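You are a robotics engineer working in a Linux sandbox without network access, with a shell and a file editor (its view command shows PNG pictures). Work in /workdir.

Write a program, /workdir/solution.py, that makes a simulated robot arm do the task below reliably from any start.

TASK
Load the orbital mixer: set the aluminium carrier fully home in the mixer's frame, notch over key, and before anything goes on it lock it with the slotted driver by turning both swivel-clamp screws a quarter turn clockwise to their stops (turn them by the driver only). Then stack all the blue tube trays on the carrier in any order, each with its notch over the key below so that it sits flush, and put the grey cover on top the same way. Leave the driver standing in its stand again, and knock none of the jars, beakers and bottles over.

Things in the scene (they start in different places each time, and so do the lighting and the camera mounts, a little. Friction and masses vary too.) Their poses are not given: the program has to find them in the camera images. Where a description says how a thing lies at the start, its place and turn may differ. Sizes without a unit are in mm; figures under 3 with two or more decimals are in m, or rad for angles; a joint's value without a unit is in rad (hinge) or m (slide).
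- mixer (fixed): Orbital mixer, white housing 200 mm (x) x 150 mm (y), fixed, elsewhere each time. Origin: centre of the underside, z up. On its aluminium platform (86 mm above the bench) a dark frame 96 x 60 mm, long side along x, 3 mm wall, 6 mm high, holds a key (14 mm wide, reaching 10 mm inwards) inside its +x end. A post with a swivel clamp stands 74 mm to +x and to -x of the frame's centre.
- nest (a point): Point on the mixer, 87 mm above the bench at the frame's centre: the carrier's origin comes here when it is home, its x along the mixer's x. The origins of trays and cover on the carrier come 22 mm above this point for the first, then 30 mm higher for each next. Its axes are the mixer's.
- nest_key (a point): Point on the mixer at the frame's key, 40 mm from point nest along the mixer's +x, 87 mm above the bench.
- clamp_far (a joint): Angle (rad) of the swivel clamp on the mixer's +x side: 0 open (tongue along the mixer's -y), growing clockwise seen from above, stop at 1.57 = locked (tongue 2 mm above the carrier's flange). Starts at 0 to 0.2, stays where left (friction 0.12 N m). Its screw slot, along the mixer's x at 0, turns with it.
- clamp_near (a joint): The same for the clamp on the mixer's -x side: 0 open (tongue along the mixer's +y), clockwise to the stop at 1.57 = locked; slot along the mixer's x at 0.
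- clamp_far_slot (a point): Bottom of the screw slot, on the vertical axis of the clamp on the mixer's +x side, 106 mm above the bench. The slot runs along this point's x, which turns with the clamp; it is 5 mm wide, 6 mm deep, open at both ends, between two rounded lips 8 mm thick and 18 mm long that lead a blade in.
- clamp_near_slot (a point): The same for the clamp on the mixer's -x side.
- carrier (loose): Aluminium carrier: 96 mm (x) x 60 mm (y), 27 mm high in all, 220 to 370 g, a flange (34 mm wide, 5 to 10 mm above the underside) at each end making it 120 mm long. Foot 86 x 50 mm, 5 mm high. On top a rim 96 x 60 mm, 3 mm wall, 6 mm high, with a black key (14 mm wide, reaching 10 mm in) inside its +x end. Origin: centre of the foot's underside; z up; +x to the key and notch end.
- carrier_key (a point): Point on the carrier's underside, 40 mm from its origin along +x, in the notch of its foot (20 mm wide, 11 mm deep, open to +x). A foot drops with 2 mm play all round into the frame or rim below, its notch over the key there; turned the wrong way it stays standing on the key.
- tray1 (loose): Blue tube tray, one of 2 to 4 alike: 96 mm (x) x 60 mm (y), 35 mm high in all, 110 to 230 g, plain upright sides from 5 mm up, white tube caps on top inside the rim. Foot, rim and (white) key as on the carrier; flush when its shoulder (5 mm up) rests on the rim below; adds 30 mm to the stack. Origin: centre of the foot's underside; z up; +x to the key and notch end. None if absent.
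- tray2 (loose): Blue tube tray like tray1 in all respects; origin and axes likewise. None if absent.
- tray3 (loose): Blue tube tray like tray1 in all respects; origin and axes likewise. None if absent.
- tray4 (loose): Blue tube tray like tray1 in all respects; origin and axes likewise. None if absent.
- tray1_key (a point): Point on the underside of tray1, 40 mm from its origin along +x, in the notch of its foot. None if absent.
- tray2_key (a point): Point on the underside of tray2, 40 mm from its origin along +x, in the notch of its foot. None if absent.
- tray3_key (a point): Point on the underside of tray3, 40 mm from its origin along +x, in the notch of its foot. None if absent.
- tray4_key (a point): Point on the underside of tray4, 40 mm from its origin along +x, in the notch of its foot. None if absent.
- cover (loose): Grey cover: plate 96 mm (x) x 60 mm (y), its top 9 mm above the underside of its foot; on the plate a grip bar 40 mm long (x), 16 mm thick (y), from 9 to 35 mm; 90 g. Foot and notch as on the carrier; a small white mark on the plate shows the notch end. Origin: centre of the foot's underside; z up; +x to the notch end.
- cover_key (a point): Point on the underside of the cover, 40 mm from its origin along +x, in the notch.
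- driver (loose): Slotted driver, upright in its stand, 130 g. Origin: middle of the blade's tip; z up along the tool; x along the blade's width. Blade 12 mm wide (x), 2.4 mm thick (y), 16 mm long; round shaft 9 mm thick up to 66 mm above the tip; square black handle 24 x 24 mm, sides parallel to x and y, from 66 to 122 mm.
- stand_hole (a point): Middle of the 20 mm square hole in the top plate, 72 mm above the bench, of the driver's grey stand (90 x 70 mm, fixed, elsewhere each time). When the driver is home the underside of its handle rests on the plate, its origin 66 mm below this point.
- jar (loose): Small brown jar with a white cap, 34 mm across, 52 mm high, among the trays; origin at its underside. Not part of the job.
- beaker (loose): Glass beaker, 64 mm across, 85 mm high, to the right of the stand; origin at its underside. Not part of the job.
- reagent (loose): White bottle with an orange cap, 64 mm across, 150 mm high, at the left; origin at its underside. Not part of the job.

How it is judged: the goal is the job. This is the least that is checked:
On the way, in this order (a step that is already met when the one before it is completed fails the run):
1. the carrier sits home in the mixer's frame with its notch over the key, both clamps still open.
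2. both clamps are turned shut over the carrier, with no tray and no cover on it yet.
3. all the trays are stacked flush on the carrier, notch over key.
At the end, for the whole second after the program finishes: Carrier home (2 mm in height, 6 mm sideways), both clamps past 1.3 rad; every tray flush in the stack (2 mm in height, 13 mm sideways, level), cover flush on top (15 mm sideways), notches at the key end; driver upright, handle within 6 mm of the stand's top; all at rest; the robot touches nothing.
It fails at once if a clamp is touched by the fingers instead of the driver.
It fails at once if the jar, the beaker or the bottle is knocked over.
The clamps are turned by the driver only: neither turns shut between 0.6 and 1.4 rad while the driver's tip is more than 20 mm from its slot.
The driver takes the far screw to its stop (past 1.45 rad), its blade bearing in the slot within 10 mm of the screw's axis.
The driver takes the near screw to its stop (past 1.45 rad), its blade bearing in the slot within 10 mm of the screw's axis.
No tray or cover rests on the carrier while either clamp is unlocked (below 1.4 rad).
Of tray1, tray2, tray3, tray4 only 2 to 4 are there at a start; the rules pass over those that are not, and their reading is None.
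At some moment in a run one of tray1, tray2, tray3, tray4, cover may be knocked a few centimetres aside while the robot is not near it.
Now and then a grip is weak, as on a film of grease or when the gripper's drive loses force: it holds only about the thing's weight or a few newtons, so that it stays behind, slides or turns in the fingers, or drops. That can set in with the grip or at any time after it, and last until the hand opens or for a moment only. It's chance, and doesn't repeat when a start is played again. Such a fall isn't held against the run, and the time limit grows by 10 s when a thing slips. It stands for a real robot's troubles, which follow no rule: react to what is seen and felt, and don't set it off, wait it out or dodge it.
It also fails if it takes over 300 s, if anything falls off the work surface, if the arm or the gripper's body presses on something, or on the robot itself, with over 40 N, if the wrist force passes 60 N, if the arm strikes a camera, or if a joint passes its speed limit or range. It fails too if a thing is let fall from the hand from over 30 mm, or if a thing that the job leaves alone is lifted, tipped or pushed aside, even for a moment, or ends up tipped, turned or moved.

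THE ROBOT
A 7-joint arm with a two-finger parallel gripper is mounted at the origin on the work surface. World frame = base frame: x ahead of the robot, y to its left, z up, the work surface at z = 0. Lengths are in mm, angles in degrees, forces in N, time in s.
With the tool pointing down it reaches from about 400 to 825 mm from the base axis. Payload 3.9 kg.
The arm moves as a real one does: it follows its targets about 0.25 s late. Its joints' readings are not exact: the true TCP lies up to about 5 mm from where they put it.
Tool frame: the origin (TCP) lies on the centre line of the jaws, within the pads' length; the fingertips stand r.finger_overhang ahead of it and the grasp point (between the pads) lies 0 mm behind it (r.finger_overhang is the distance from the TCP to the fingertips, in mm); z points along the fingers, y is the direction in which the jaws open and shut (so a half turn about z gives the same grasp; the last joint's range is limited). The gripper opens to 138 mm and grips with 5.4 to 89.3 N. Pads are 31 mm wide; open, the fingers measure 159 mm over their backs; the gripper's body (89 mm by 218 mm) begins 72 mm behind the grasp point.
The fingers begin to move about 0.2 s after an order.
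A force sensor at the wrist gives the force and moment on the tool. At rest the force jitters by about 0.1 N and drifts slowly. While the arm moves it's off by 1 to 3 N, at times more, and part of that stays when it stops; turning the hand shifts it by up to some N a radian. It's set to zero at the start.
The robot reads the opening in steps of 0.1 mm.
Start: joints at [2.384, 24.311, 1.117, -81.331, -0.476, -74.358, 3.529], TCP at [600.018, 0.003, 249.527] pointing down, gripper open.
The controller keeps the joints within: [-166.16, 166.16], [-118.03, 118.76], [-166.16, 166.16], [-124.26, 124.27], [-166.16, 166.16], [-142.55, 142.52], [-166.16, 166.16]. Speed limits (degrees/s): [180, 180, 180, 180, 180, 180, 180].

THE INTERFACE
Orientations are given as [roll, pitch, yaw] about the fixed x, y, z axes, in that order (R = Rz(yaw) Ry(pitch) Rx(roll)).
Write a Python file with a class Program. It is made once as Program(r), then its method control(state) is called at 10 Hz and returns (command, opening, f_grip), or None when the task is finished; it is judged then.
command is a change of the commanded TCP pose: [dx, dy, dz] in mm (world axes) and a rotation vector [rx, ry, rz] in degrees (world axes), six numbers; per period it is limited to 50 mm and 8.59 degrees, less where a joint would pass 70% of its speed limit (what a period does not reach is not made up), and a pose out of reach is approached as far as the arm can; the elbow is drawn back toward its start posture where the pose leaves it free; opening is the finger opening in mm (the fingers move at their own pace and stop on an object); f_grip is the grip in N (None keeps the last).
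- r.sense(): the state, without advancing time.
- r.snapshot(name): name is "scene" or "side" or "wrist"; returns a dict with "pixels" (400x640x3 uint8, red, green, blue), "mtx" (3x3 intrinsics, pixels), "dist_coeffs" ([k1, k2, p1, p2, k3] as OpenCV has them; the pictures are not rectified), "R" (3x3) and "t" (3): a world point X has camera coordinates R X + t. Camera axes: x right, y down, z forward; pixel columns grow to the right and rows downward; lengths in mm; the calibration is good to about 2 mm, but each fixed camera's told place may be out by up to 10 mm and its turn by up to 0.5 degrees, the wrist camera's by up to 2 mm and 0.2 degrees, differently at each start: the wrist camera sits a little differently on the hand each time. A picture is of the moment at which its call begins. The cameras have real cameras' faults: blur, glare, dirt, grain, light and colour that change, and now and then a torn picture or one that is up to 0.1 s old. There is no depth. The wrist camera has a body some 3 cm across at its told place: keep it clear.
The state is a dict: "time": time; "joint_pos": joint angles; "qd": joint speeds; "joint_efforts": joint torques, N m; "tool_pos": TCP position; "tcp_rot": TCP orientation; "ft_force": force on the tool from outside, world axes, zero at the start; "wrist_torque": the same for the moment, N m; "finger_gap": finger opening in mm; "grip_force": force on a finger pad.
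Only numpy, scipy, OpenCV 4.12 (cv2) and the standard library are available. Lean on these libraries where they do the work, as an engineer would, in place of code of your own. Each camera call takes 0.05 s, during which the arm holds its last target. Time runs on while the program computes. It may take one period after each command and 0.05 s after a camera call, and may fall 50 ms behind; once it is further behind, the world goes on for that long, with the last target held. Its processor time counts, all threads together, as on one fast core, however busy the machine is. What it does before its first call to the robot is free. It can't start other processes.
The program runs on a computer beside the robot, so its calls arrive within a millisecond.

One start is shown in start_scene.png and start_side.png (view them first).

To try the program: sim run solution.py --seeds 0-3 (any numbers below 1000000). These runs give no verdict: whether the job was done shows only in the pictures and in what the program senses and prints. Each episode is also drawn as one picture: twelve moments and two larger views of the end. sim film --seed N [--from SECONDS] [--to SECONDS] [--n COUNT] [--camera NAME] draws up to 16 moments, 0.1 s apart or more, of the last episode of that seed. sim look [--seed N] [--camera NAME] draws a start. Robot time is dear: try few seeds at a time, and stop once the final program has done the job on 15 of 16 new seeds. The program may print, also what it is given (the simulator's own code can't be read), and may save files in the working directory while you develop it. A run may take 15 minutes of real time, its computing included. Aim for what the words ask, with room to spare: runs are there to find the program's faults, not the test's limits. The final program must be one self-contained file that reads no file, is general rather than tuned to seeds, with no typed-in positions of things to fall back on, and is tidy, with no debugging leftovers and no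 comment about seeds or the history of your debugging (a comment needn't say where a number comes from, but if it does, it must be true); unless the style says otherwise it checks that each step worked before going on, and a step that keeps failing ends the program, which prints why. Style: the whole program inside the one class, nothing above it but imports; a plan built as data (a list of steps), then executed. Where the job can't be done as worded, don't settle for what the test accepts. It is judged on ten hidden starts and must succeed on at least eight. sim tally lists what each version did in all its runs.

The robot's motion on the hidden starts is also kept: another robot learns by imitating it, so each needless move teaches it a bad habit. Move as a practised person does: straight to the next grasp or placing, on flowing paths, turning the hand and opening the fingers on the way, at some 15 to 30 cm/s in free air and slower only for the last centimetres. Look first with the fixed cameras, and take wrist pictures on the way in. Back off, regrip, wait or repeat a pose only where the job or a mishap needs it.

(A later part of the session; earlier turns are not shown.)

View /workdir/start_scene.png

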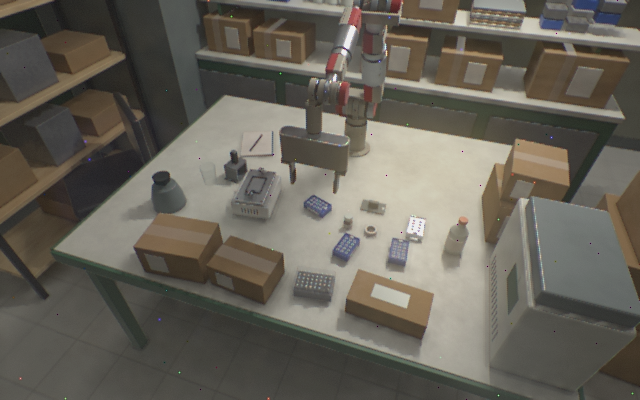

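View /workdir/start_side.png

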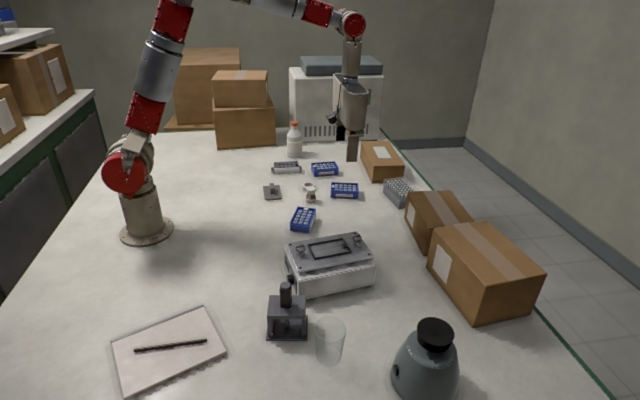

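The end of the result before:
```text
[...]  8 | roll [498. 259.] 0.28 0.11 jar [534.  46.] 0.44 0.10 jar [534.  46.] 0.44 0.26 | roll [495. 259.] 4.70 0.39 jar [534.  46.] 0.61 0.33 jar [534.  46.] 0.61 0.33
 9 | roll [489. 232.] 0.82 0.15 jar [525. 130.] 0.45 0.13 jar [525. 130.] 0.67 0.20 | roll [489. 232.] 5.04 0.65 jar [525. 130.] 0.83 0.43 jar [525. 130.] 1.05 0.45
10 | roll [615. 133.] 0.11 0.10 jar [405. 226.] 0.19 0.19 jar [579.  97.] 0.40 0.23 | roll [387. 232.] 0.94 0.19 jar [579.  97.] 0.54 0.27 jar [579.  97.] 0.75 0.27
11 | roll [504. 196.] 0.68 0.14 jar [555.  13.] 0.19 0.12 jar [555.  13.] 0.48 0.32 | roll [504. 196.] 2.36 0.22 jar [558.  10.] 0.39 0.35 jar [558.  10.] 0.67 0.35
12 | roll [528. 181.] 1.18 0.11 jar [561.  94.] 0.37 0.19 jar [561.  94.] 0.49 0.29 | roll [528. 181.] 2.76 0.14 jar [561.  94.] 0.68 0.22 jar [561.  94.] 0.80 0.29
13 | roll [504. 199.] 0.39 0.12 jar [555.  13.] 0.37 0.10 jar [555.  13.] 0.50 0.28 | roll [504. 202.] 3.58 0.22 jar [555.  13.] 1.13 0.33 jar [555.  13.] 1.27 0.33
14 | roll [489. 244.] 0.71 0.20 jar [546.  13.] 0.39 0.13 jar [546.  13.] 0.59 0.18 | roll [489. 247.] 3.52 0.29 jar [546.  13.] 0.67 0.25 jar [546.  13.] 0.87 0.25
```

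```bash
cd /workdir && export OMP_NUM_THREADS=1 OPENBLAS_NUM_THREADS=1 && python3 - <<'E'
import sys; sys.path.insert(0,'dev')
from ed import *
between('    def place_clutter(self','    def sight(self','''    def place_clutter(self, view):
        """Pool the pictures taken in passing to place the tape roll, then the jar, which is harder to tell."""
        self.things = [t for t in self.things if t.kind not in self.clutter]
        for kind, pooled in self.clutter.items():
            pooled += self.scores(view, kind, *self.bench, 2, [0])[0].clip(0) ** 2
            self.add(kind, self.best_spot((pooled, 0 * pooled), apart=45, ignore=self.held)[0])

''')
between('''        for kind in ("roll", "jar"):
            self.clutter''','        places = [','''        brown = [self.orangeness(view, 22) for view in views]
        brown = np.prod([(cv2.blur(b, (9, 9)) - 1.5 * cv2.blur(b, (35, 35))).clip(0) for b in brown], axis=0)
        self.clutter = {"roll": self.bench_scores(views, "roll")[0].clip(0) ** 2,
                        "jar": 2.5 * maximum_filter(np.sqrt(brown), 11)}
        self.place_clutter(views[0])
''')
sub('''        orange = self.sample(self.tint(views[0]), self.plan_pixels(views[0], *self.bench, 144)).clip(0)
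        cap = cv2.blur(cv2.morphologyEx(orange, cv2.MORPH_TOPHAT, np.ones((19, 19))), (7, 7))
''','''        cap = cv2.blur(cv2.morphologyEx(self.orangeness(views[0], 144), cv2.MORPH_TOPHAT, np.ones((19, 19))), (7, 7))
''')
sub('''    def find_trays(self''','''    def orangeness(self, view, height):
        return self.sample(self.tint(view), self.plan_pixels(view, *self.bench, height)).clip(0)

    def find_trays(self''')
E
cp solution.py dev/noted.py; sed -i "s#f='/workdir/solution.py'#f='/workdir/dev/noted.py'#g" dev/ed.py
python3 dev/off.py data/s1{00..23}.pkl data/s{0,1,2,5,6,13}.pkl | cut -c1-110
```

View /workdir/pics/z.png

```text
data/s100.pkl 1.7 [0.42, 0.84, 0.8, 0.27] carrier [441. 379.   0. -10.] bottle [552. 484.] 0 76 14
data/s101.pkl 1.7 [0.33, 0.77, 0.75, 0.73, 0.32] carrier [393. 394.   0.  40.] bottle [519. 532.] 0 90 84
data/s102.pkl 1.9 [0.26, 0.72, 0.65, 0.61, 0.56] carrier [420. 322.   0. -50.] bottle [561. 475.] 0 90 62
data/s103.pkl 2.0 [0.37, 0.81, 0.76, 0.75, 0.71] carrier [483. 367.   0. -20.] bottle [561. 496.] 0 100 15
data/s104.pkl 1.8 [0.33, 0.74, 0.7, 0.26] carrier [486. 343.   0. -30.] bottle [513. 532.] 0 90 38
data/s105.pkl 1.8 [0.36, 0.82, 0.72, 0.31] carrier [468. 322.   0. -60.] bottle [495. 499.] 0 90 61
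data/s106.pkl 1.9 [0.34, 0.73, 0.7, 0.69, 0.28] carrier [399. 382.   0. -20.] bottle [516. 514.] 0 90 24
data/s107.pkl 1.9 [0.34, 0.7, 0.68, 0.27] carrier [459. 298.   0.  10.] bottle [462. 505.] 0 90 45
data/s108.pkl 1.7 [0.38, 0.87, 0.82, 0.8, 0.79] carrier [471. 352.   0. -40.] bottle [519. 499.] 0 98 12
data/s109.pkl 1.7 [0.31, 0.7, 0.69, 0.3] carrier [408. 304.   0.  10.] bottle [492. 514.] 0 90 76
data/s110.pkl 1.5 [0.37, 0.81, 0.73, 0.28] carrier [435. 313.   0. -20.] bottle [585. 511.] 0 90 56
data/s111.pkl 1.7 [0.4, 0.83, 0.8, 0.28] carrier [369. 367.   0.  10.] bottle [564. 460.] 0 90 99
data/s112.pkl 1.9 [0.32, 0.79, 0.75, 0.3] carrier [468. 304.   0. -20.] bottle [489. 475.] 0 90 24
data/s113.pkl 1.7 [0.36, 0.71, 0.62, 0.31] carrier [414. 271.   0.   0.] bottle [495. 493.] 0 90 81
data/s114.pkl 1.8 [0.31, 0.75, 0.71, 0.32] carrier [477. 301.   0.  20.] bottle [450. 484.] 0 90 35
data/s115.pkl 1.8 [0.4, 0.88, 0.83, 0.82, 0.79] carrier [477. 367.   0.  10.] bottle [534. 502.] 0 98 8
data/s116.pkl 1.7 [0.4, 0.78, 0.74, 0.34] carrier [453. 316.   0. -30.] bottle [471. 541.] 0 90 49
data/s117.pkl 1.8 [0.36, 0.8, 0.77, 0.28] carrier [363. 415.   0.  20.] bottle [510. 457.] 0 90 73
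data/s118.pkl 1.8 [0.3, 0.73, 0.73, 0.72, 0.71] carrier [495. 358.   0.   0.] bottle [528. 493.] 90 126 56
data/s119.pkl 1.8 [0.45, 0.76, 0.7, 0.7, 0.61] carrier [354. 319.   0. -30.] bottle [444. 487.] 0 90 47
data/s120.pkl 1.9 [0.45, 0.83, 0.82, 0.78, 0.29] carrier [471. 289.   0. -30.] bottle [549. 472.] 0 86 19
data/s121.pkl 1.8 [0.34, 0.85, 0.81, 0.81, 0.27] carrier [495. 373.   0.   0.] bottle [456. 532.] 0 78 15
data/s122.pkl 1.7 [0.35, 0.87, 0.81, 0.29] carrier [447. 310.   0. -30.] bottle [531. 505.] 0 90 51
data/s123.pkl 1.6 [0.3, 0.78, 0.76, 0.74, 0.35] carrier [459. 292.   0. -10.] bottle [489. 478.] 0 90 44
data/s0.pkl 1.8 [0.33, 0.81, 0.79, 0.79, 0.75] carrier [432. 388.   0. -40.] bottle [459. 520.] 0 138 12
data/s1.pkl 1.7 [0.24, 0.74, 0.69, 0.62, 0.27] carrier [471. 409.   0. -10.] bottle [585. 499.] 0 82 17
data/s2.pkl 1.6 [0.35, 0.79, 0.76, 0.64, 0.32] carrier [435. 376.   0. -30.] bottle [510. 493.] 0 98 6
data/s5.pkl 1.5 [0.33, 0.81, 0.81, 0.76, 0.76] carrier [420. 391.   0.  20.] bottle [549. 502.] 0 90 30
data/s6.pkl 1.7 [0.31, 0.64, 0.63, 0.59, 0.59] carrier [441. 361.   0.   0.] bottle [591. 460.] 0 90 55
data/s13.pkl 1.6 [0.3, 0.8, 0.7, 0.28] carrier [441. 340.   0. -30.] bottle [516. 529.] 0 90 57
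```

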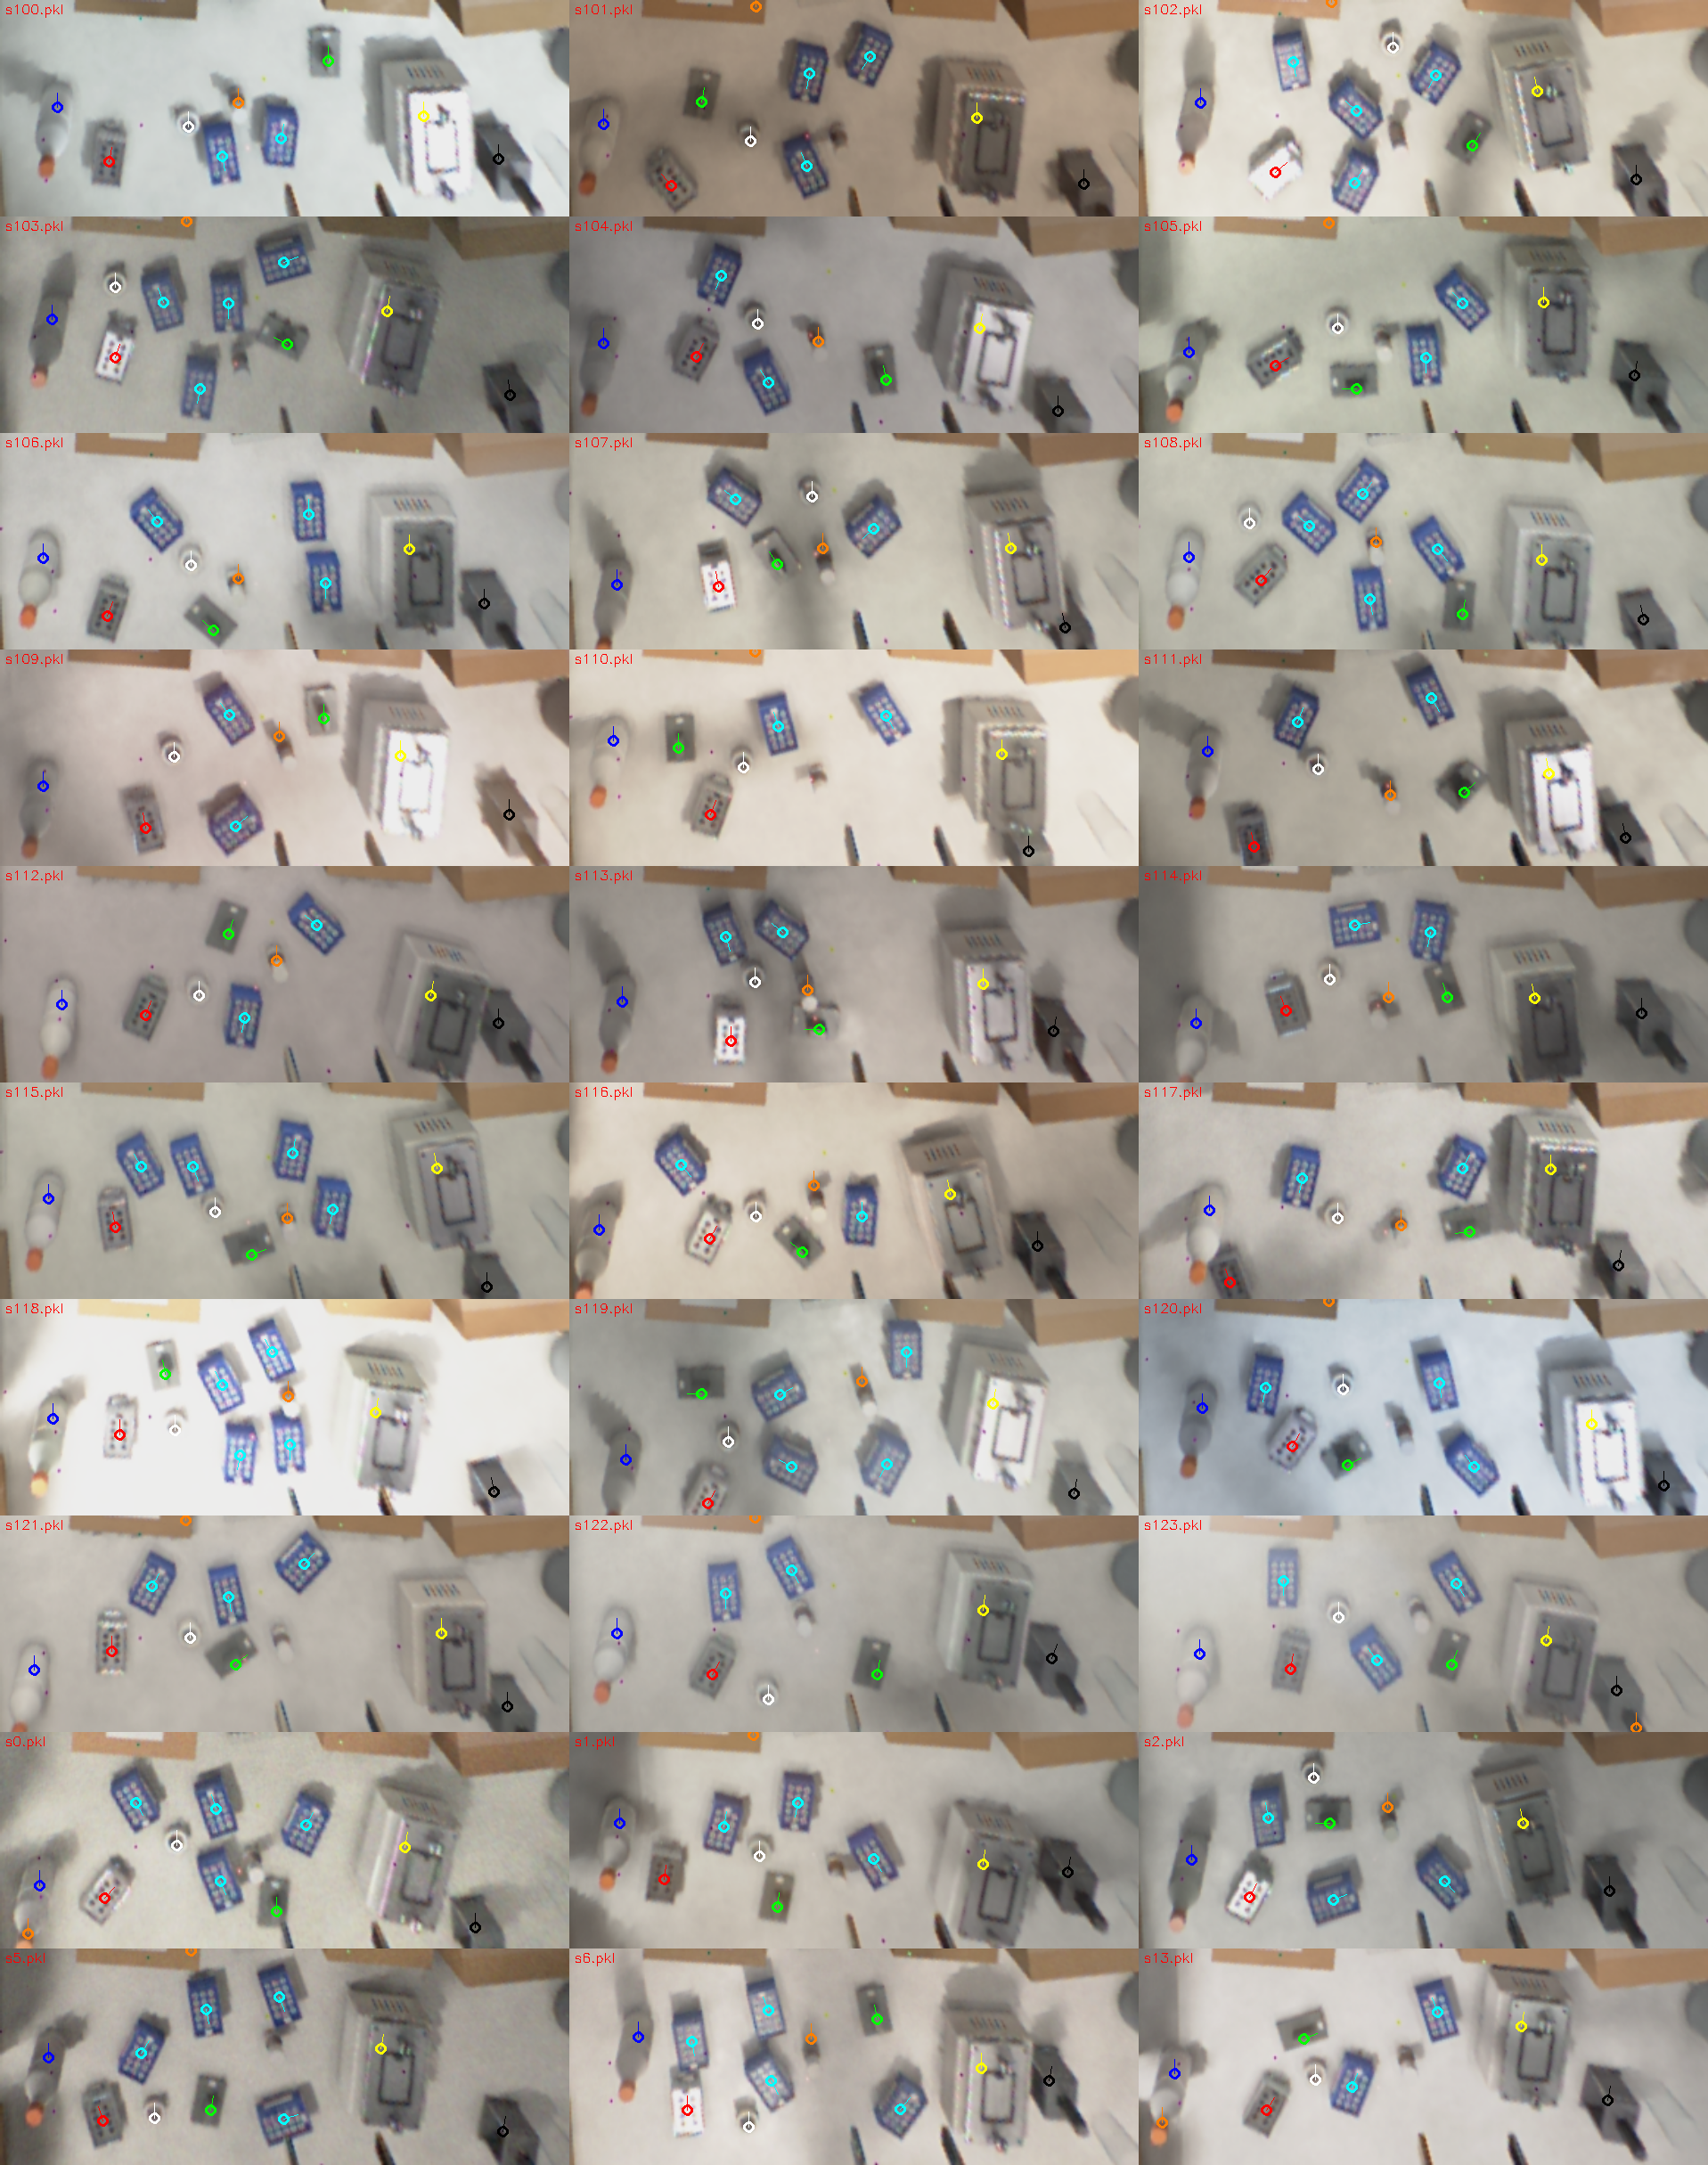

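```bash
cd /workdir && export OMP_NUM_THREADS=1 OPENBLAS_NUM_THREADS=1 && python3 - <<'E'
import sys; sys.path.insert(0,'dev')
from cal import *
v=V(7,0); print(p.apply(np.linalg.inv(v.hand),v.eye))
E
sed -n 55,135p dev/noted.py
```

```text
[ 73.14  -5.07 168.14]
    }
    # Grasps, the usual one first: (hand's yaw on the part, width between the jaws, TCP height on the part).
    GRASPS = {"tray": [(0, 60, 22), (90, 96, 27)], "carrier": [(0, 60, 21), (90, 96, 26)],
              "cover": [(0, 16, 26), (90, 40, 26)], "driver": [(0, 24, 92)]}
    RISE = {"mixer": 87, "carrier": 22, "tray": 30}  # from a thing's origin to that of the part seated on it
    CLAMPS = {"far": 74, "near": -74}
    SLOT_HEIGHT, DRIVER_HOME = 106, 6
    SCREW_START = 5.7  # the middle of the range in which a screw starts
    BLADE_PLAY = 26  # the blade turns this far from the middle of a slot before it bears
    FINGER_BIAS = (-0.5, -0.22, 2.85)  # where the fingertips' outline fits when the camera is as told
    START = (600.018, 0.003, 249.527, 0, 0, 0)
    SPEED, ACCELERATION, TURN_SPEED, TURN_ACCELERATION = 260, 520, 66, 150
    GRIP, JAW_ROOM, TRIES, GRID = 45, 16, 5, 3.0

    def __init__(self, r):
        cv2.setNumThreads(1)
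        self.r = r
        self.models = {kind: self.edge_points(outlines) for kind, outlines in self.OUTLINES.items()}
        self.bulk = {kind: self.solid_points(solids) for kind, solids in self.SOLIDS.items()}
        self.bench = np.arange(330, 770, self.GRID), np.arange(-560, 600, self.GRID)
        self.goal, self.sent, self.strokes = np.array(self.START), self.pose(*self.START), []
        self.opening, self.clock, self.last_command, self.last_picture = 138.0, 0.0, 0.0, -1.0
        self.things, self.stack, self.held, self.grip, self.width = [], [], None, None, 0
        self.mount, self.centring, self.errors, self.state, self.clutter = np.zeros(3), {}, [], None, {}
        self.first_grip = self.driver_home = self.area = self.rested = None
        self.screws = {name: SimpleNamespace(x=x, angle=self.SCREW_START, torques=[]) for name, x in self.CLAMPS.items()}
        self.job = self.run()

    def control(self, state):
        self.state = state
        if next(self.job, "finished") == "finished":
            return None
        self.clock += self.period()
        self.last_command = self.r.sense()["time"]
        self.strokes = [s for s in self.strokes if s.start + s.duration > self.clock]
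        wanted = self.pose(*self.target())
        shift = wanted[:3, 3] - self.sent[:3, 3]
        turn = Rotation.from_matrix(wanted[:3, :3] @ self.sent[:3, :3].T).as_rotvec(degrees=True)
        shift *= 48 / max(np.linalg.norm(shift), 48)
        turn *= 8.5 / max(np.linalg.norm(turn), 8.5)
        self.sent[:3, 3] += shift
        self.sent[:3, :3] = Rotation.from_rotvec(turn, degrees=True).as_matrix() @ self.sent[:3, :3]
        return np.r_[shift, turn], self.opening, self.GRIP

    # ---------------------------------------------------------------- the plan

    def run(self):
        try:
            self.survey()
            plan = [(self.load, "carrier"), (self.lock, "far"), (self.lock, "near"), (self.stow, "driver")]
            plan += [(self.load, "tray")] * len(self.loose("tray"))
            plan += [(self.recount, "tray"), (self.load, "cover"), (self.leave, "mixer")]
            for step, subject in plan:
                yield from self.attempt(step, subject)
        except RuntimeError as reason:
            print(f"Stopped: {reason}")
            return
        print(f"Mixer loaded with {len(self.stack) - 3} trays.")

    def attempt(self, step, subject):
        for _ in range(self.TRIES):
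            try:
                return (yield from step(subject))
            except self.Setback as reason:
                print(f"{self.state['time']:.1f} s, {step.__name__} {subject}: {reason}")
                self.halt()
                yield
        raise RuntimeError(f"'{step.__name__} {subject}' failed {self.TRIES} times")

    def load(self, kind):
        """Fetch one part and seat it on the stack."""
        if self.held is None:
            part = min(self.loose(kind), key=lambda p: (not p.astray, self.choose_grasp(p).cost))
            if not (yield from self.pick(part)):
                yield from self.set_aside()
                if not (yield from self.pick(part)):
                    yield from self.set_aside()
                    raise self.Setback("no grasp serves to seat it")
        part, below = self.held, self.stack[-1]

        def seat():
```

```bash
cd /workdir && export OMP_NUM_THREADS=1 OPENBLAS_NUM_THREADS=1 && python3 - <<'E'
import sys; sys.path.insert(0,'dev')
from ed import *
between('''        self.bench = np.arange(330''','        self.job = self.run()','''        self.bench = np.arange(282, 770, self.GRID), np.arange(-560, 600, self.GRID)

        # Motion: where the strokes lead, and what has been commanded so far.
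        self.state, self.goal, self.sent, self.strokes = None, np.array(self.START), self.pose(*self.START), []
        self.opening, self.clock, self.last_command, self.last_picture = 138.0, 0.0, 0.0, -1.0

        # Camera corrections: wrist mount (mm), fixed pictures' centres (pixels), fixed cameras' errors (mm).
        self.mount, self.centring, self.errors = np.zeros(3), {}, []

        # The scene: `stack` is the mixer and what is seated on it, `area` the corners of the loose parts' patch.
        self.things, self.stack, self.clutter, self.area, self.driver_home = [], [], {}, None, None
        self.screws = {name: SimpleNamespace(x=x, angle=self.SCREW_START, torques=[])
                       for name, x in self.CLAMPS.items()}

        # The held part: its pose in the hand now and when gripped, and when it last stood on something.
        self.held, self.grip, self.first_grip, self.width, self.rested = None, None, None, 0.0, 0.0
''')
sub('''        """Fingers, body and load as rectangles in the hand frame: (x, y, half size x, half size y, underside)."""
        shapes = [(0, 0, 44.5, 109, 72)]
''','''        """Body, camera, fingers and load as rectangles in the hand frame: (x, y, half sizes, underside z)."""
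        shapes = [(0, 0, 44.5, 109, 72), (73, -5, 18, 18, 150)]
''')
between('''        spots = sorted(((x + i''','''        else:
            raise self.Setback("there is no free spot''','''        spots = sorted(((x + i, y + j) for i in steps for j in steps), key=lambda s: np.hypot(s[0] - x, s[1] - y))
        usual = self.hand_shapes(width + self.JAW_ROOM)[:-1] + [(0, 0, 60, 30, -height)]
        present = self.hand_shapes(self.width + self.JAW_ROOM)
        for spot in spots:
            if np.all((self.area[0] < spot) & (spot < self.area[1])) and np.hypot(*spot) > 425:
                place = self.pose(*spot, self.bench_height(), yaw)
                if (self.room(self.coords(place) + self.up(height), usual, obstacles) > 14
                        and self.room(self.holding(place), present, obstacles) > 10):
                    break
''')
sub('key=lambda p: (not p.astray, self.choose_grasp(p).cost))','key=lambda p: (p.blocked, not p.astray, self.choose_grasp(p).cost))')
sub('''astray=False))
        return''','''astray=False, blocked=0))
        return''')
sub('''        if grasp.room < 1:
''','''        if grasp.room < 1:
            part.blocked += 1
''')
sub('''            self.stroke(self.up(50))
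''','''            part.blocked += 1
            self.stroke(self.up(50))
''')
between('''        others = [t for t in self.things if t is not focus''','''        if len(self.stack) == 1:
            self.place_clutter''','''        others = [t for t in self.things if t.kind in ("tray", "cover", "mixer", "stand", "bottle")
                  and t is not focus and t is not self.held and t.seen < view.time
                  and (len(t.sightings) < 2 or self.stale(t)) and self.visible(view, t.kind, t.pose) > 0.7]
        if others:
            self.sight(view, min(others, key=lambda t: t.tried))
''')
sub('''    def place_clutter(self''','''    def stale(self, thing):
        """Whether a loose part has been out of sight long enough to have been knocked aside."""
        return (thing.kind in ("tray", "cover") and not self.stacked(thing)
                and self.state["time"] - thing.seen > 4)

    def place_clutter(self''')
sub('''        return [t for t in self.things if t.kind == kind and not any(t is s for s in self.stack)]
''','''        return [t for t in self.things if t.kind == kind and not self.stacked(t)]

    def stacked(self, thing):
        return any(thing is s for s in self.stack)
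''')
sub('''        stacked = any(thing is s for s in self.stack)
''','''        stacked = self.stacked(thing)
''')
sub('''        thing.sightings = (thing.sightings + [(coords, error)])[-40 if stacked else -5:]
''','''        earlier = [] if self.stale(thing) else thing.sightings
        thing.sightings = (earlier + [(coords, error)])[-40 if stacked else -5:]
''')
sub('''                part.pose, part.astray, part.sightings = pose, False, [(self.coords(pose), np.full(6, 0.15))]
''','''                part.pose, part.astray, part.seen = pose, False, view.time
                part.sightings = [(self.coords(pose), np.full(6, 0.15))]
''')
sub('''            touched = yield from self.descend(lambda''','''            yield from self.descend(lambda''')
sub('self.note("insert", touched, high','self.note("insert", True, high')
sub('''        return np.max([np.where(self.distances(hands, shape, points) < margin, points[:, 2].clip(52), 52).max(1) + 16 - shape[4]
                       for shape in self.hand_shapes(gap)], axis=0)
''','''        heights = points[:, 2].clip(52)
        return 16 + np.max([np.where(self.distances(hands, shape, points) < margin, heights, 52).max(1) - shape[4]
                            for shape in self.hand_shapes(gap)], axis=0)
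''')
sub('''        self.dbg = pixels, across, found, usable, found - jacobian @ change
''','''        self.dbg = pixels, across, found, usable, found - jacobian @ change
''')
sub('''        places = [t.pose[:2, 3] for t in self.things if t.kind in self.RISE.keys() - {"mixer"} | {"cover"}]
''','''        places = [t.pose[:2, 3] for t in self.things if t.kind in ("carrier", "tray", "cover")]
''')
sub('''        for t in self.things:
            self.note("found", t.kind, *self.coords(t.pose)[:4])
''','''        self.note("things", *[t.kind for t in self.things])
''')
E
cat > dev/build.py <<'E'
s=open('/workdir/dev/noted.py').read().replace('''    def note(self, *values):
        pass

''','')
open('/workdir/solution.py','w').write(''.join(l for l in s.splitlines(True) if 'self.note(' not in l and 'self.dbg' not in l))
E
python3 dev/build.py; sed -i 's/import numpy as np, solution, cv2/import numpy as np, cv2; sys.path.insert(0,"\/workdir\/dev"); import noted as solution/' dev/run.py; sed -i 's/from solution import Program/from noted import Program/' dev/cal.py; awk 'length>120{print FILENAME": "FNR": "length}' solution.py; python3 -m pyflakes solution.py 2>&1 | head; rm data/r[0-6].pkl; time sim run dev/run.py --seeds 103,118,117,13
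```

```text
seed 103: ran (84.92 s, 2.37 s of it while the program computed)
  peaks (forces smoothed over 0.04 s; joint_speed as a share of its limit): {'wrist_N': 16.18, 'joint_speed': 0.48}
  printed:
    49.2 s, load tray: the grip was weak
    Mixer loaded with 4 trays.
    log 1 t 83.4
seed 118: ran (86.66 s, 2.46 s of it while the program computed)
  peaks (forces smoothed over 0.04 s; joint_speed as a share of its limit): {'wrist_N': 20.44, 'joint_speed': 0.51}
  printed:
    69.6 s, load tray: the grip was weak
    Mixer loaded with 4 trays.
    log 2 t 85.2
seed 117: ran (81.98 s, 2.43 s of it while the program computed)
  peaks (forces smoothed over 0.04 s; joint_speed as a share of its limit): {'wrist_N': 17.55, 'joint_speed': 0.47}
  printed:
    72.8 s, load cover: it stands 4.2 mm too high
    Mixer loaded with 2 trays.
    log 0 t 80.5
seed 13: ran (119.03 s, 2.38 s of it while the program computed)
  peaks (forces smoothed over 0.04 s; joint_speed as a share of its limit): {'wrist_N': 16.06, 'joint_speed': 0.49}
  printed:
    69.5 s, load cover: it stands 3.6 mm too high
    81.4 s, load cover: it stands 3.6 mm too high
    93.6 s, load cover: it stands 3.5 mm too high
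    105.6 s, load cover: it stands 3.6 mm too high
    117.4 s, load cover: it stands 3.5 mm too high
    Stopped: 'load cover' failed 5 times
    log 3 t 117.5
seed 13 drawn, picture: /workdir/pics/film_60_13.png
seed 103 drawn, picture: /workdir/pics/film_60_103.png
seed 117 drawn, picture: /workdir/pics/film_60_117.png
seed 118 drawn, picture: /workdir/pics/film_60_118.png
4 run

real	2m49.859s
user	0m0.024s
sys	0m0.005s
```

```bash
cd /workdir && python3 dev/sum.py 3 0 | awk '/==/ || $1>45' | cut -c1-150; python3 dev/show.py 3 52 62 down | cut -c1-140
```

View /workdir/pics/film_60_13.png

```text
== log 3 cpu max [57, 58, 59, 85, 2163]
   turn end 122 torque med 0.12 last 0.24 side 3.4
   turn end 130 torque med 0.13 last 0.27 side 5.5
45.9 #118 grip 95.9 0.93 1.6 -26.4 | 1.5 0.27 -27.2 [1.1s wait 0 off 0.9 0.5]
50.4 #131 insert True 0.16 -0.08 -0.13 1.5 0.22 -27.2 -90.1 -0.01 0.00 [2.0s wait 7 off -0.0 -0.4] heldq 0.84/0.95
50.7 #132 rest 0.87 614.3 -179.6 140.7 -6.7 | 0.87 614.4 -179.8 140.7 -6.6 -0.24 -0.22
50.7 #132 seated tray -0.06 -0.04 0.15 0.07 -0.00 -0.00
53.7 #146 grasp cover 587.9 267.3 28.2 -73.9 0 0 39.8
55.5 #148 grip 15.9 0.72 -0.30 -22.9 | -2.0 0.03 -22.9 [1.2s wait 0 off -0.0 2.0]
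59.5 #162 insert True 5.2 1.1 -0.21 -1.0 0.01 -22.2 0.05 0.00 -0.00 [1.3s wait 2 off 0.1 0.2] heldq 0.65/0.87
61.5 #164 insert True 4.7 1.1 -0.13 -1.4 -0.02 -22.7 0.08 0.00 -0.00 [1.2s wait 3 off 0.2 0.4] heldq 0.65/0.68
63.4 #166 insert True 4.6 1.4 2.2 -1.4 -0.01 -22.7 0.08 0.00 -0.00 [1.2s wait 2 off 0.1 0.5] heldq 0.63/0.67
65.4 #168 insert True 4.6 0.91 -1.6 -1.4 0.00 -22.8 0.07 0.00 -0.00 [1.2s wait 3 off 0.2 0.7] heldq 0.65/0.70
67.4 #170 insert True 3.8 2.4 0.04 -2.0 -0.01 -23.6 0.08 0.00 -0.00 [1.2s wait 3 off 0.2 0.3] heldq 0.73/0.81
69.5 #172 insert True 3.6 -2.0 0.06 -2.2 -0.02 -23.9 0.11 0.00 -0.00 [1.3s wait 4 off 0.2 -0.0] heldq 0.71/0.72
71.5 #176 insert True 3.9 0.88 0.69 -2.0 -0.01 -23.5 0.09 0.00 -0.00 [1.3s wait 2 off -3.8 0.6] heldq 0.71/0.73
73.4 #178 insert True 4.6 0.89 -0.23 -1.5 -0.01 -22.8 0.06 0.00 -0.00 [1.2s wait 2 off 0.0 0.0] heldq 0.53/0.62
75.3 #180 insert True 4.6 1.4 2.2 -1.4 -0.01 -22.8 0.08 0.00 -0.00 [1.1s wait 2 off 0.1 0.5] heldq 0.65/0.67
77.3 #182 insert True 3.6 -0.32 -3.0 -2.1 -0.02 -23.8 0.11 0.00 -0.00 [1.2s wait 3 off -0.1 -0.4] heldq 0.72/0.73
79.3 #184 insert True 3.8 2.3 0.11 -2.0 -0.01 -23.6 0.08 0.00 -0.00 [1.2s wait 3 off 0.2 0.3] heldq 0.71/0.80
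81.4 #186 insert True 3.6 -2.1 -0.23 -2.2 -0.02 -23.9 0.12 0.00 -0.00 [1.4s wait 4 off 0.1 -0.2] heldq 0.71/0.72
83.4 #190 insert True 4.0 0.95 0.54 -1.9 -0.01 -23.4 0.08 0.00 -0.00 [1.3s wait 2 off -3.7 0.4] heldq 0.70/0.73
85.3 #192 insert True 5.0 1.1 -0.60 -1.1 0.00 -22.3 0.06 0.00 -0.00 [1.1s wait 2 off -0.1 -0.3] heldq 0.63/0.67
87.3 #194 insert True 4.6 1.3 1.7 -1.4 -0.00 -22.8 0.08 0.00 -0.00 [1.2s wait 3 off 0.4 1.1] heldq 0.65/0.67
89.3 #196 insert True 4.6 0.84 -1.8 -1.4 0.00 -22.8 0.07 0.00 -0.00 [1.2s wait 3 off 0.1 0.3] heldq 0.63/0.67
91.3 #198 insert True 3.8 2.5 0.18 -2.0 -0.01 -23.6 0.08 0.00 -0.00 [1.2s wait 3 off 0.3 0.4] heldq 0.71/0.80
93.6 #200 insert True 3.5 -2.1 -0.54 -2.2 -0.02 -23.8 0.11 0.00 -0.00 [1.6s wait 5 off -0.2 -0.6] heldq 0.69/0.70
95.6 #204 insert True 4.6 1.1 -0.03 -1.4 -0.01 -22.8 0.08 0.00 -0.00 [1.3s wait 2 off -3.1 0.1] heldq 0.65/0.70
97.5 #206 insert True 5.0 1.1 -0.81 -1.1 0.00 -22.4 0.06 0.00 -0.00 [1.1s wait 2 off -0.2 -0.5] heldq 0.63/0.67
99.5 #208 insert True 4.7 1.3 1.5 -1.4 0.00 -22.6 0.08 0.00 -0.00 [1.2s wait 3 off 0.2 0.8] heldq 0.65/0.68
101.5 #210 insert True 4.6 0.75 -2.1 -1.4 0.00 -22.7 0.06 0.00 -0.00 [1.2s wait 3 off 0.0 -0.0] heldq 0.57/0.65
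103.5 #212 insert True 3.7 2.5 0.29 -2.0 -0.01 -23.6 0.08 0.00 -0.00 [1.2s wait 3 off 0.3 0.5] heldq 0.73/0.81
105.6 #214 insert True 3.6 -2.1 -0.27 -2.2 -0.02 -23.9 0.11 0.00 -0.00 [1.4s wait 4 off 0.1 -0.3] heldq 0.70/0.71
107.6 #218 insert True 3.9 0.86 0.67 -2.0 -0.01 -23.5 0.09 0.00 -0.00 [1.3s wait 2 off -3.8 0.4] heldq 0.71/0.71
109.5 #220 insert True 5.1 1.1 -0.42 -1.0 0.00 -22.3 0.05 0.00 -0.00 [1.1s wait 2 off -0.1 -0.4] heldq 0.65/0.68
111.4 #222 insert True 4.5 1.5 2.4 -1.5 -0.00 -22.8 0.07 0.00 -0.00 [1.2s wait 2 off 0.3 0.9] heldq 0.62/0.67
113.4 #224 insert True 4.4 0.59 -2.1 -1.5 -0.01 -22.9 0.07 0.00 -0.00 [1.2s wait 3 off 0.0 0.1] heldq 0.61/0.67
115.4 #226 insert True 3.8 2.6 0.51 -2.0 -0.00 -23.6 0.08 0.00 -0.00 [1.2s wait 3 off 0.4 0.7] heldq 0.73/0.81
117.4 #228 insert True 3.5 -2.2 -0.90 -2.2 -0.01 -23.8 0.11 0.00 -0.00 [1.2s wait 2 off -0.1 -0.6] heldq 0.70/0.70
== log 0 cpu max [63, 67, 71, 75, 2209]
   turn end 125 torque med 0.15 last 0.24 side 3.6
   turn end 123 torque med 0.17 last 0.25 side 3.5
46.7 #124 grasp tray 585.0 274.2 23.7 168.0 0 0 39.5
48.6 #126 grip 59.9 0.86 -1.8 -20.9 | -3.5 0.34 -20.4 [1.3s wait 1 off 1.2 -0.4]
53.8 #143 insert True -0.18 0.13 -0.18 -3.9 0.19 -19.2 0.03 0.00 -0.00 [1.7s wait 4 off 0.4 0.7] heldq 0.83/0.92
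54.2 #144 rest 0.87 605.2 -234.3 140.6 -3.8 | 0.87 605.1 -234.2 140.6 -3.8 0.26 0.10
54.2 #144 seated tray 0.03 0.04 -0.16 -0.09 0.00 0.00
56.6 #155 grasp cover 481.7 -71.0 27.9 99.7 0 0 70.4
58.4 #158 grip 15.9 0.83 -0.40 -25.4 | 0.05 0.24 -25.4 [1.2s wait 0 off 2.2 1.2]
62.8 #171 insert True 4.2 -0.04 -0.27 -0.08 0.19 -26.7 0.07 -0.00 -0.00 [2.0s wait 9 off 1.2 2.2] heldq 0.65/0.83
64.7 #173 insert True 4.1 0.18 -0.30 -0.05 0.18 -26.7 0.07 -0.00 -0.00 [1.1s wait 2 off -0.0 -0.0] heldq 0.68/0.69
66.6 #175 insert True 4.0 0.32 1.4 -0.02 0.20 -26.8 0.07 -0.00 -0.00 [1.2s wait 2 off 0.0 -0.0] heldq 0.66/0.69
68.6 #177 insert True 4.2 0.05 -2.4 -0.06 0.18 -26.6 0.07 -0.00 -0.00 [1.2s wait 3 off -0.1 0.0] heldq 0.65/0.69
70.6 #179 insert True 4.1 2.2 -0.60 0.03 0.19 -26.7 0.07 -0.00 -0.00 [1.2s wait 3 off -0.0 0.0] heldq 0.68/0.69
72.8 #181 insert True 4.2 -1.7 -0.14 -0.07 0.19 -26.7 0.07 -0.00 -0.00 [1.5s wait 4 off 0.1 -0.1] heldq 0.69/0.70
74.9 #185 insert True 4.6 0.70 0.37 0.11 0.19 -26.2 0.08 -0.00 -0.00 [1.4s wait 3 off -2.9 0.2] heldq 0.66/0.69
76.8 #187 insert True 4.2 0.11 -0.10 -0.07 0.18 -26.6 0.07 -0.00 -0.00 [1.2s wait 2 off 0.1 0.1] heldq 0.67/0.71
78.9 #189 insert True -0.48 0.95 3.2 -0.01 0.21 -26.5 0.08 -0.00 -0.00 [1.3s wait 2 off 0.4 0.8] heldq 0.68/0.71
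79.3 #190 rest 0.74 606.1 -231.1 170.6 -3.7 | 0.70 606.9 -229.7 171.8 -5.1 -0.50 2.7
79.3 #190 seated cover 0.63 3.3 -0.02 0.07 -0.00 0.00
52.20 #140 sight platform 0.90 350.99 614.15 -179.43 2.12 -6.86 -0.00 0.00 0.25 0.31 0.90 0.13
52.45 #141 sight platform 0.82 370.55 614.17 -180.12 1.80 -6.58 0.00 0.00 0.18 0.30 0.57 0.09
52.70 #142 sight cover 0.42 374.22 585.51 266.32 2.17 -70.20 -0.00 -0.00 0.14 0.23 0.05 0.44
52.70 #142 sight platform 0.65 374.22 613.63 -178.45 2.68 -7.27 -0.00 0.00 0.26 0.61 0.91 0.18
52.95 #143 sight cover 0.53 371.67 585.80 266.18 2.17 -71.00 -0.00 0.00 0.13 0.19 0.05 0.36
53.20 #144 sight cover 0.61 361.04 585.62 266.34 2.17 -70.62 -0.00 0.00 0.13 0.18 0.05 0.33
53.45 #145 sight cover 0.65 349.54 589.11 267.85 2.17 -75.68 -0.00 0.00 0.16 0.21 0.05 0.38
53.70 #146 sight cover 0.63 322.65 588.82 267.92 2.17 -75.38 -0.00 0.00 0.16 0.32 0.05 0.49
53.70 #146 grasp cover 587.86 267.35 28.17 -73.89 0 0 39.85 587.86 267.35 2.17 -73.89 -0.00 0.00
53.95 #147 sight cover 0.74 266.68 585.52 267.47 2.17 -71.06 -0.00 -0.00 0.12 0.13 0.05 0.23
55.50 #148 grip 15.87 0.72 -0.30 0.00 -22.93 0.00 0.00 0.00 | -1.99 0.03 -22.93 0.07 0.00 -0.00
55.65 #149 held 0.71 -1.99 -0.00 -22.92 0.10 | 0.74 -2.32 0.03 -22.25 0.10 1.51 -0.00 15.87 44.95
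55.80 #150 held 0.71 -1.99 0.01 -22.88 0.11 | 0.76 -2.40 -0.01 -22.54 0.13 1.46 0.00 15.87 44.95
55.95 #151 held 0.75 -2.03 -0.00 -22.92 0.09 | 0.75 -2.53 -0.01 -22.39 0.14 1.73 0.00 15.87 44.95
56.10 #152 held 0.83 -2.02 0.02 -22.76 0.10 | 0.85 -2.35 0.01 -22.33 0.12 1.33 0.00 15.87 44.95
56.35 #153 held 0.88 -2.03 0.04 -22.68 0.07 | 0.90 -1.37 0.01 -23.58 0.11 -3.06 -0.00 15.87 44.95
56.60 #154 held 0.95 -2.03 0.05 -22.66 0.08 | 0.95 -1.47 0.04 -23.53 0.08 -2.77 -0.00 15.87 44.95
56.85 #155 held 0.91 -1.97 0.05 -22.42 0.07 | 0.96 -2.20 0.09 -21.65 0.07 1.67 -0.00 15.87 44.95
57.10 #156 held 0.93 -2.05 0.03 -23.42 0.08 | 0.95 -2.14 0.09 -21.77 0.06 1.45 -0.00 15.87 44.95
57.35 #157 held 0.92 -2.06 0.04 -23.48 0.09 | 0.96 -2.17 0.08 -22.18 0.08 1.34 -0.00 15.87 44.95
57.35 #157 sight platform 0.58 354.76 613.75 -178.14 2.72 -6.20 0.00 -0.00 0.36 0.46 0.85 0.16
57.60 #158 held 0.92 -1.92 0.08 -22.36 0.07 | 0.95 -2.16 0.08 -21.86 0.08 1.46 -0.00 15.87 44.95
57.60 #158 sight tray 0.31 355.72 614.12 -181.09 140.74 -6.19 -0.00 0.00 0.08 0.08 0.05 0.17
57.60 #158 sight platform 0.65 355.72 615.36 -178.05 5.57 -6.75 -0.00 0.00 0.33 0.30 0.70 0.12
57.85 #159 held 0.91 -1.93 0.07 -22.54 0.08 | 0.96 -2.13 0.12 -21.44 0.06 1.63 -0.00 15.87 44.95
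57.85 #159 sight tray 0.30 350.18 613.72 -181.31 140.74 -6.95 -0.00 0.00 0.08 0.07 0.05 0.17
57.85 #159 sight platform 0.68 350.18 614.24 -179.12 2.80 -6.86 -0.00 0.00 0.11 0.16 0.37 0.08
58.10 #160 held 0.86 -1.96 0.11 -23.10 0.10 | 0.87 -2.09 0.12 -22.02 0.09 1.22 -0.00 15.87 44.95
58.10 #160 sight platform 0.87 264.25 614.47 -180.25 2.39 -6.40 0.00 0.00 0.10 0.16 0.44 0.09
58.35 #161 held 0.82 -1.99 0.06 -23.30 0.10 | 0.88 -2.17 0.12 -22.45 0.10 1.22 -0.00 15.87 44.95
58.35 #161 sight platform 1.00 97.91 614.42 -179.89 2.62 -6.64 0.00 0.00 0.10 0.13 0.56 0.09
59.50 #162 held 0.65 -1.01 0.01 -22.18 0.05 | 0.63 -0.55 0.04 -21.91 0.08 -0.84 -0.00 15.87 44.97
59.50 #162 insert True 5.16 1.11 -0.21 -1.01 0.01 -22.18 0.05 0.00 -0.00
60.05 #163 held 0.71 -2.21 -0.00 -23.89 0.12 | 0.73 -2.54 0.00 -23.74 0.11 1.05 -0.00 15.87 44.95
60.05 #163 sight platform 0.97 40.63 614.38 -179.78 2.72 -6.67 0.00 0.00 0.10 0.13 0.63 0.09
61.50 #164 held 0.65 -1.41 -0.02 -22.74 0.08 | 0.65 -1.29 -0.03 -22.63 0.11 -0.16 -0.00 15.87 44.97
61.50 #164 insert True 4.65 1.07 -0.13 -1.41 -0.02 -22.74 0.08 0.00 -0.00
```

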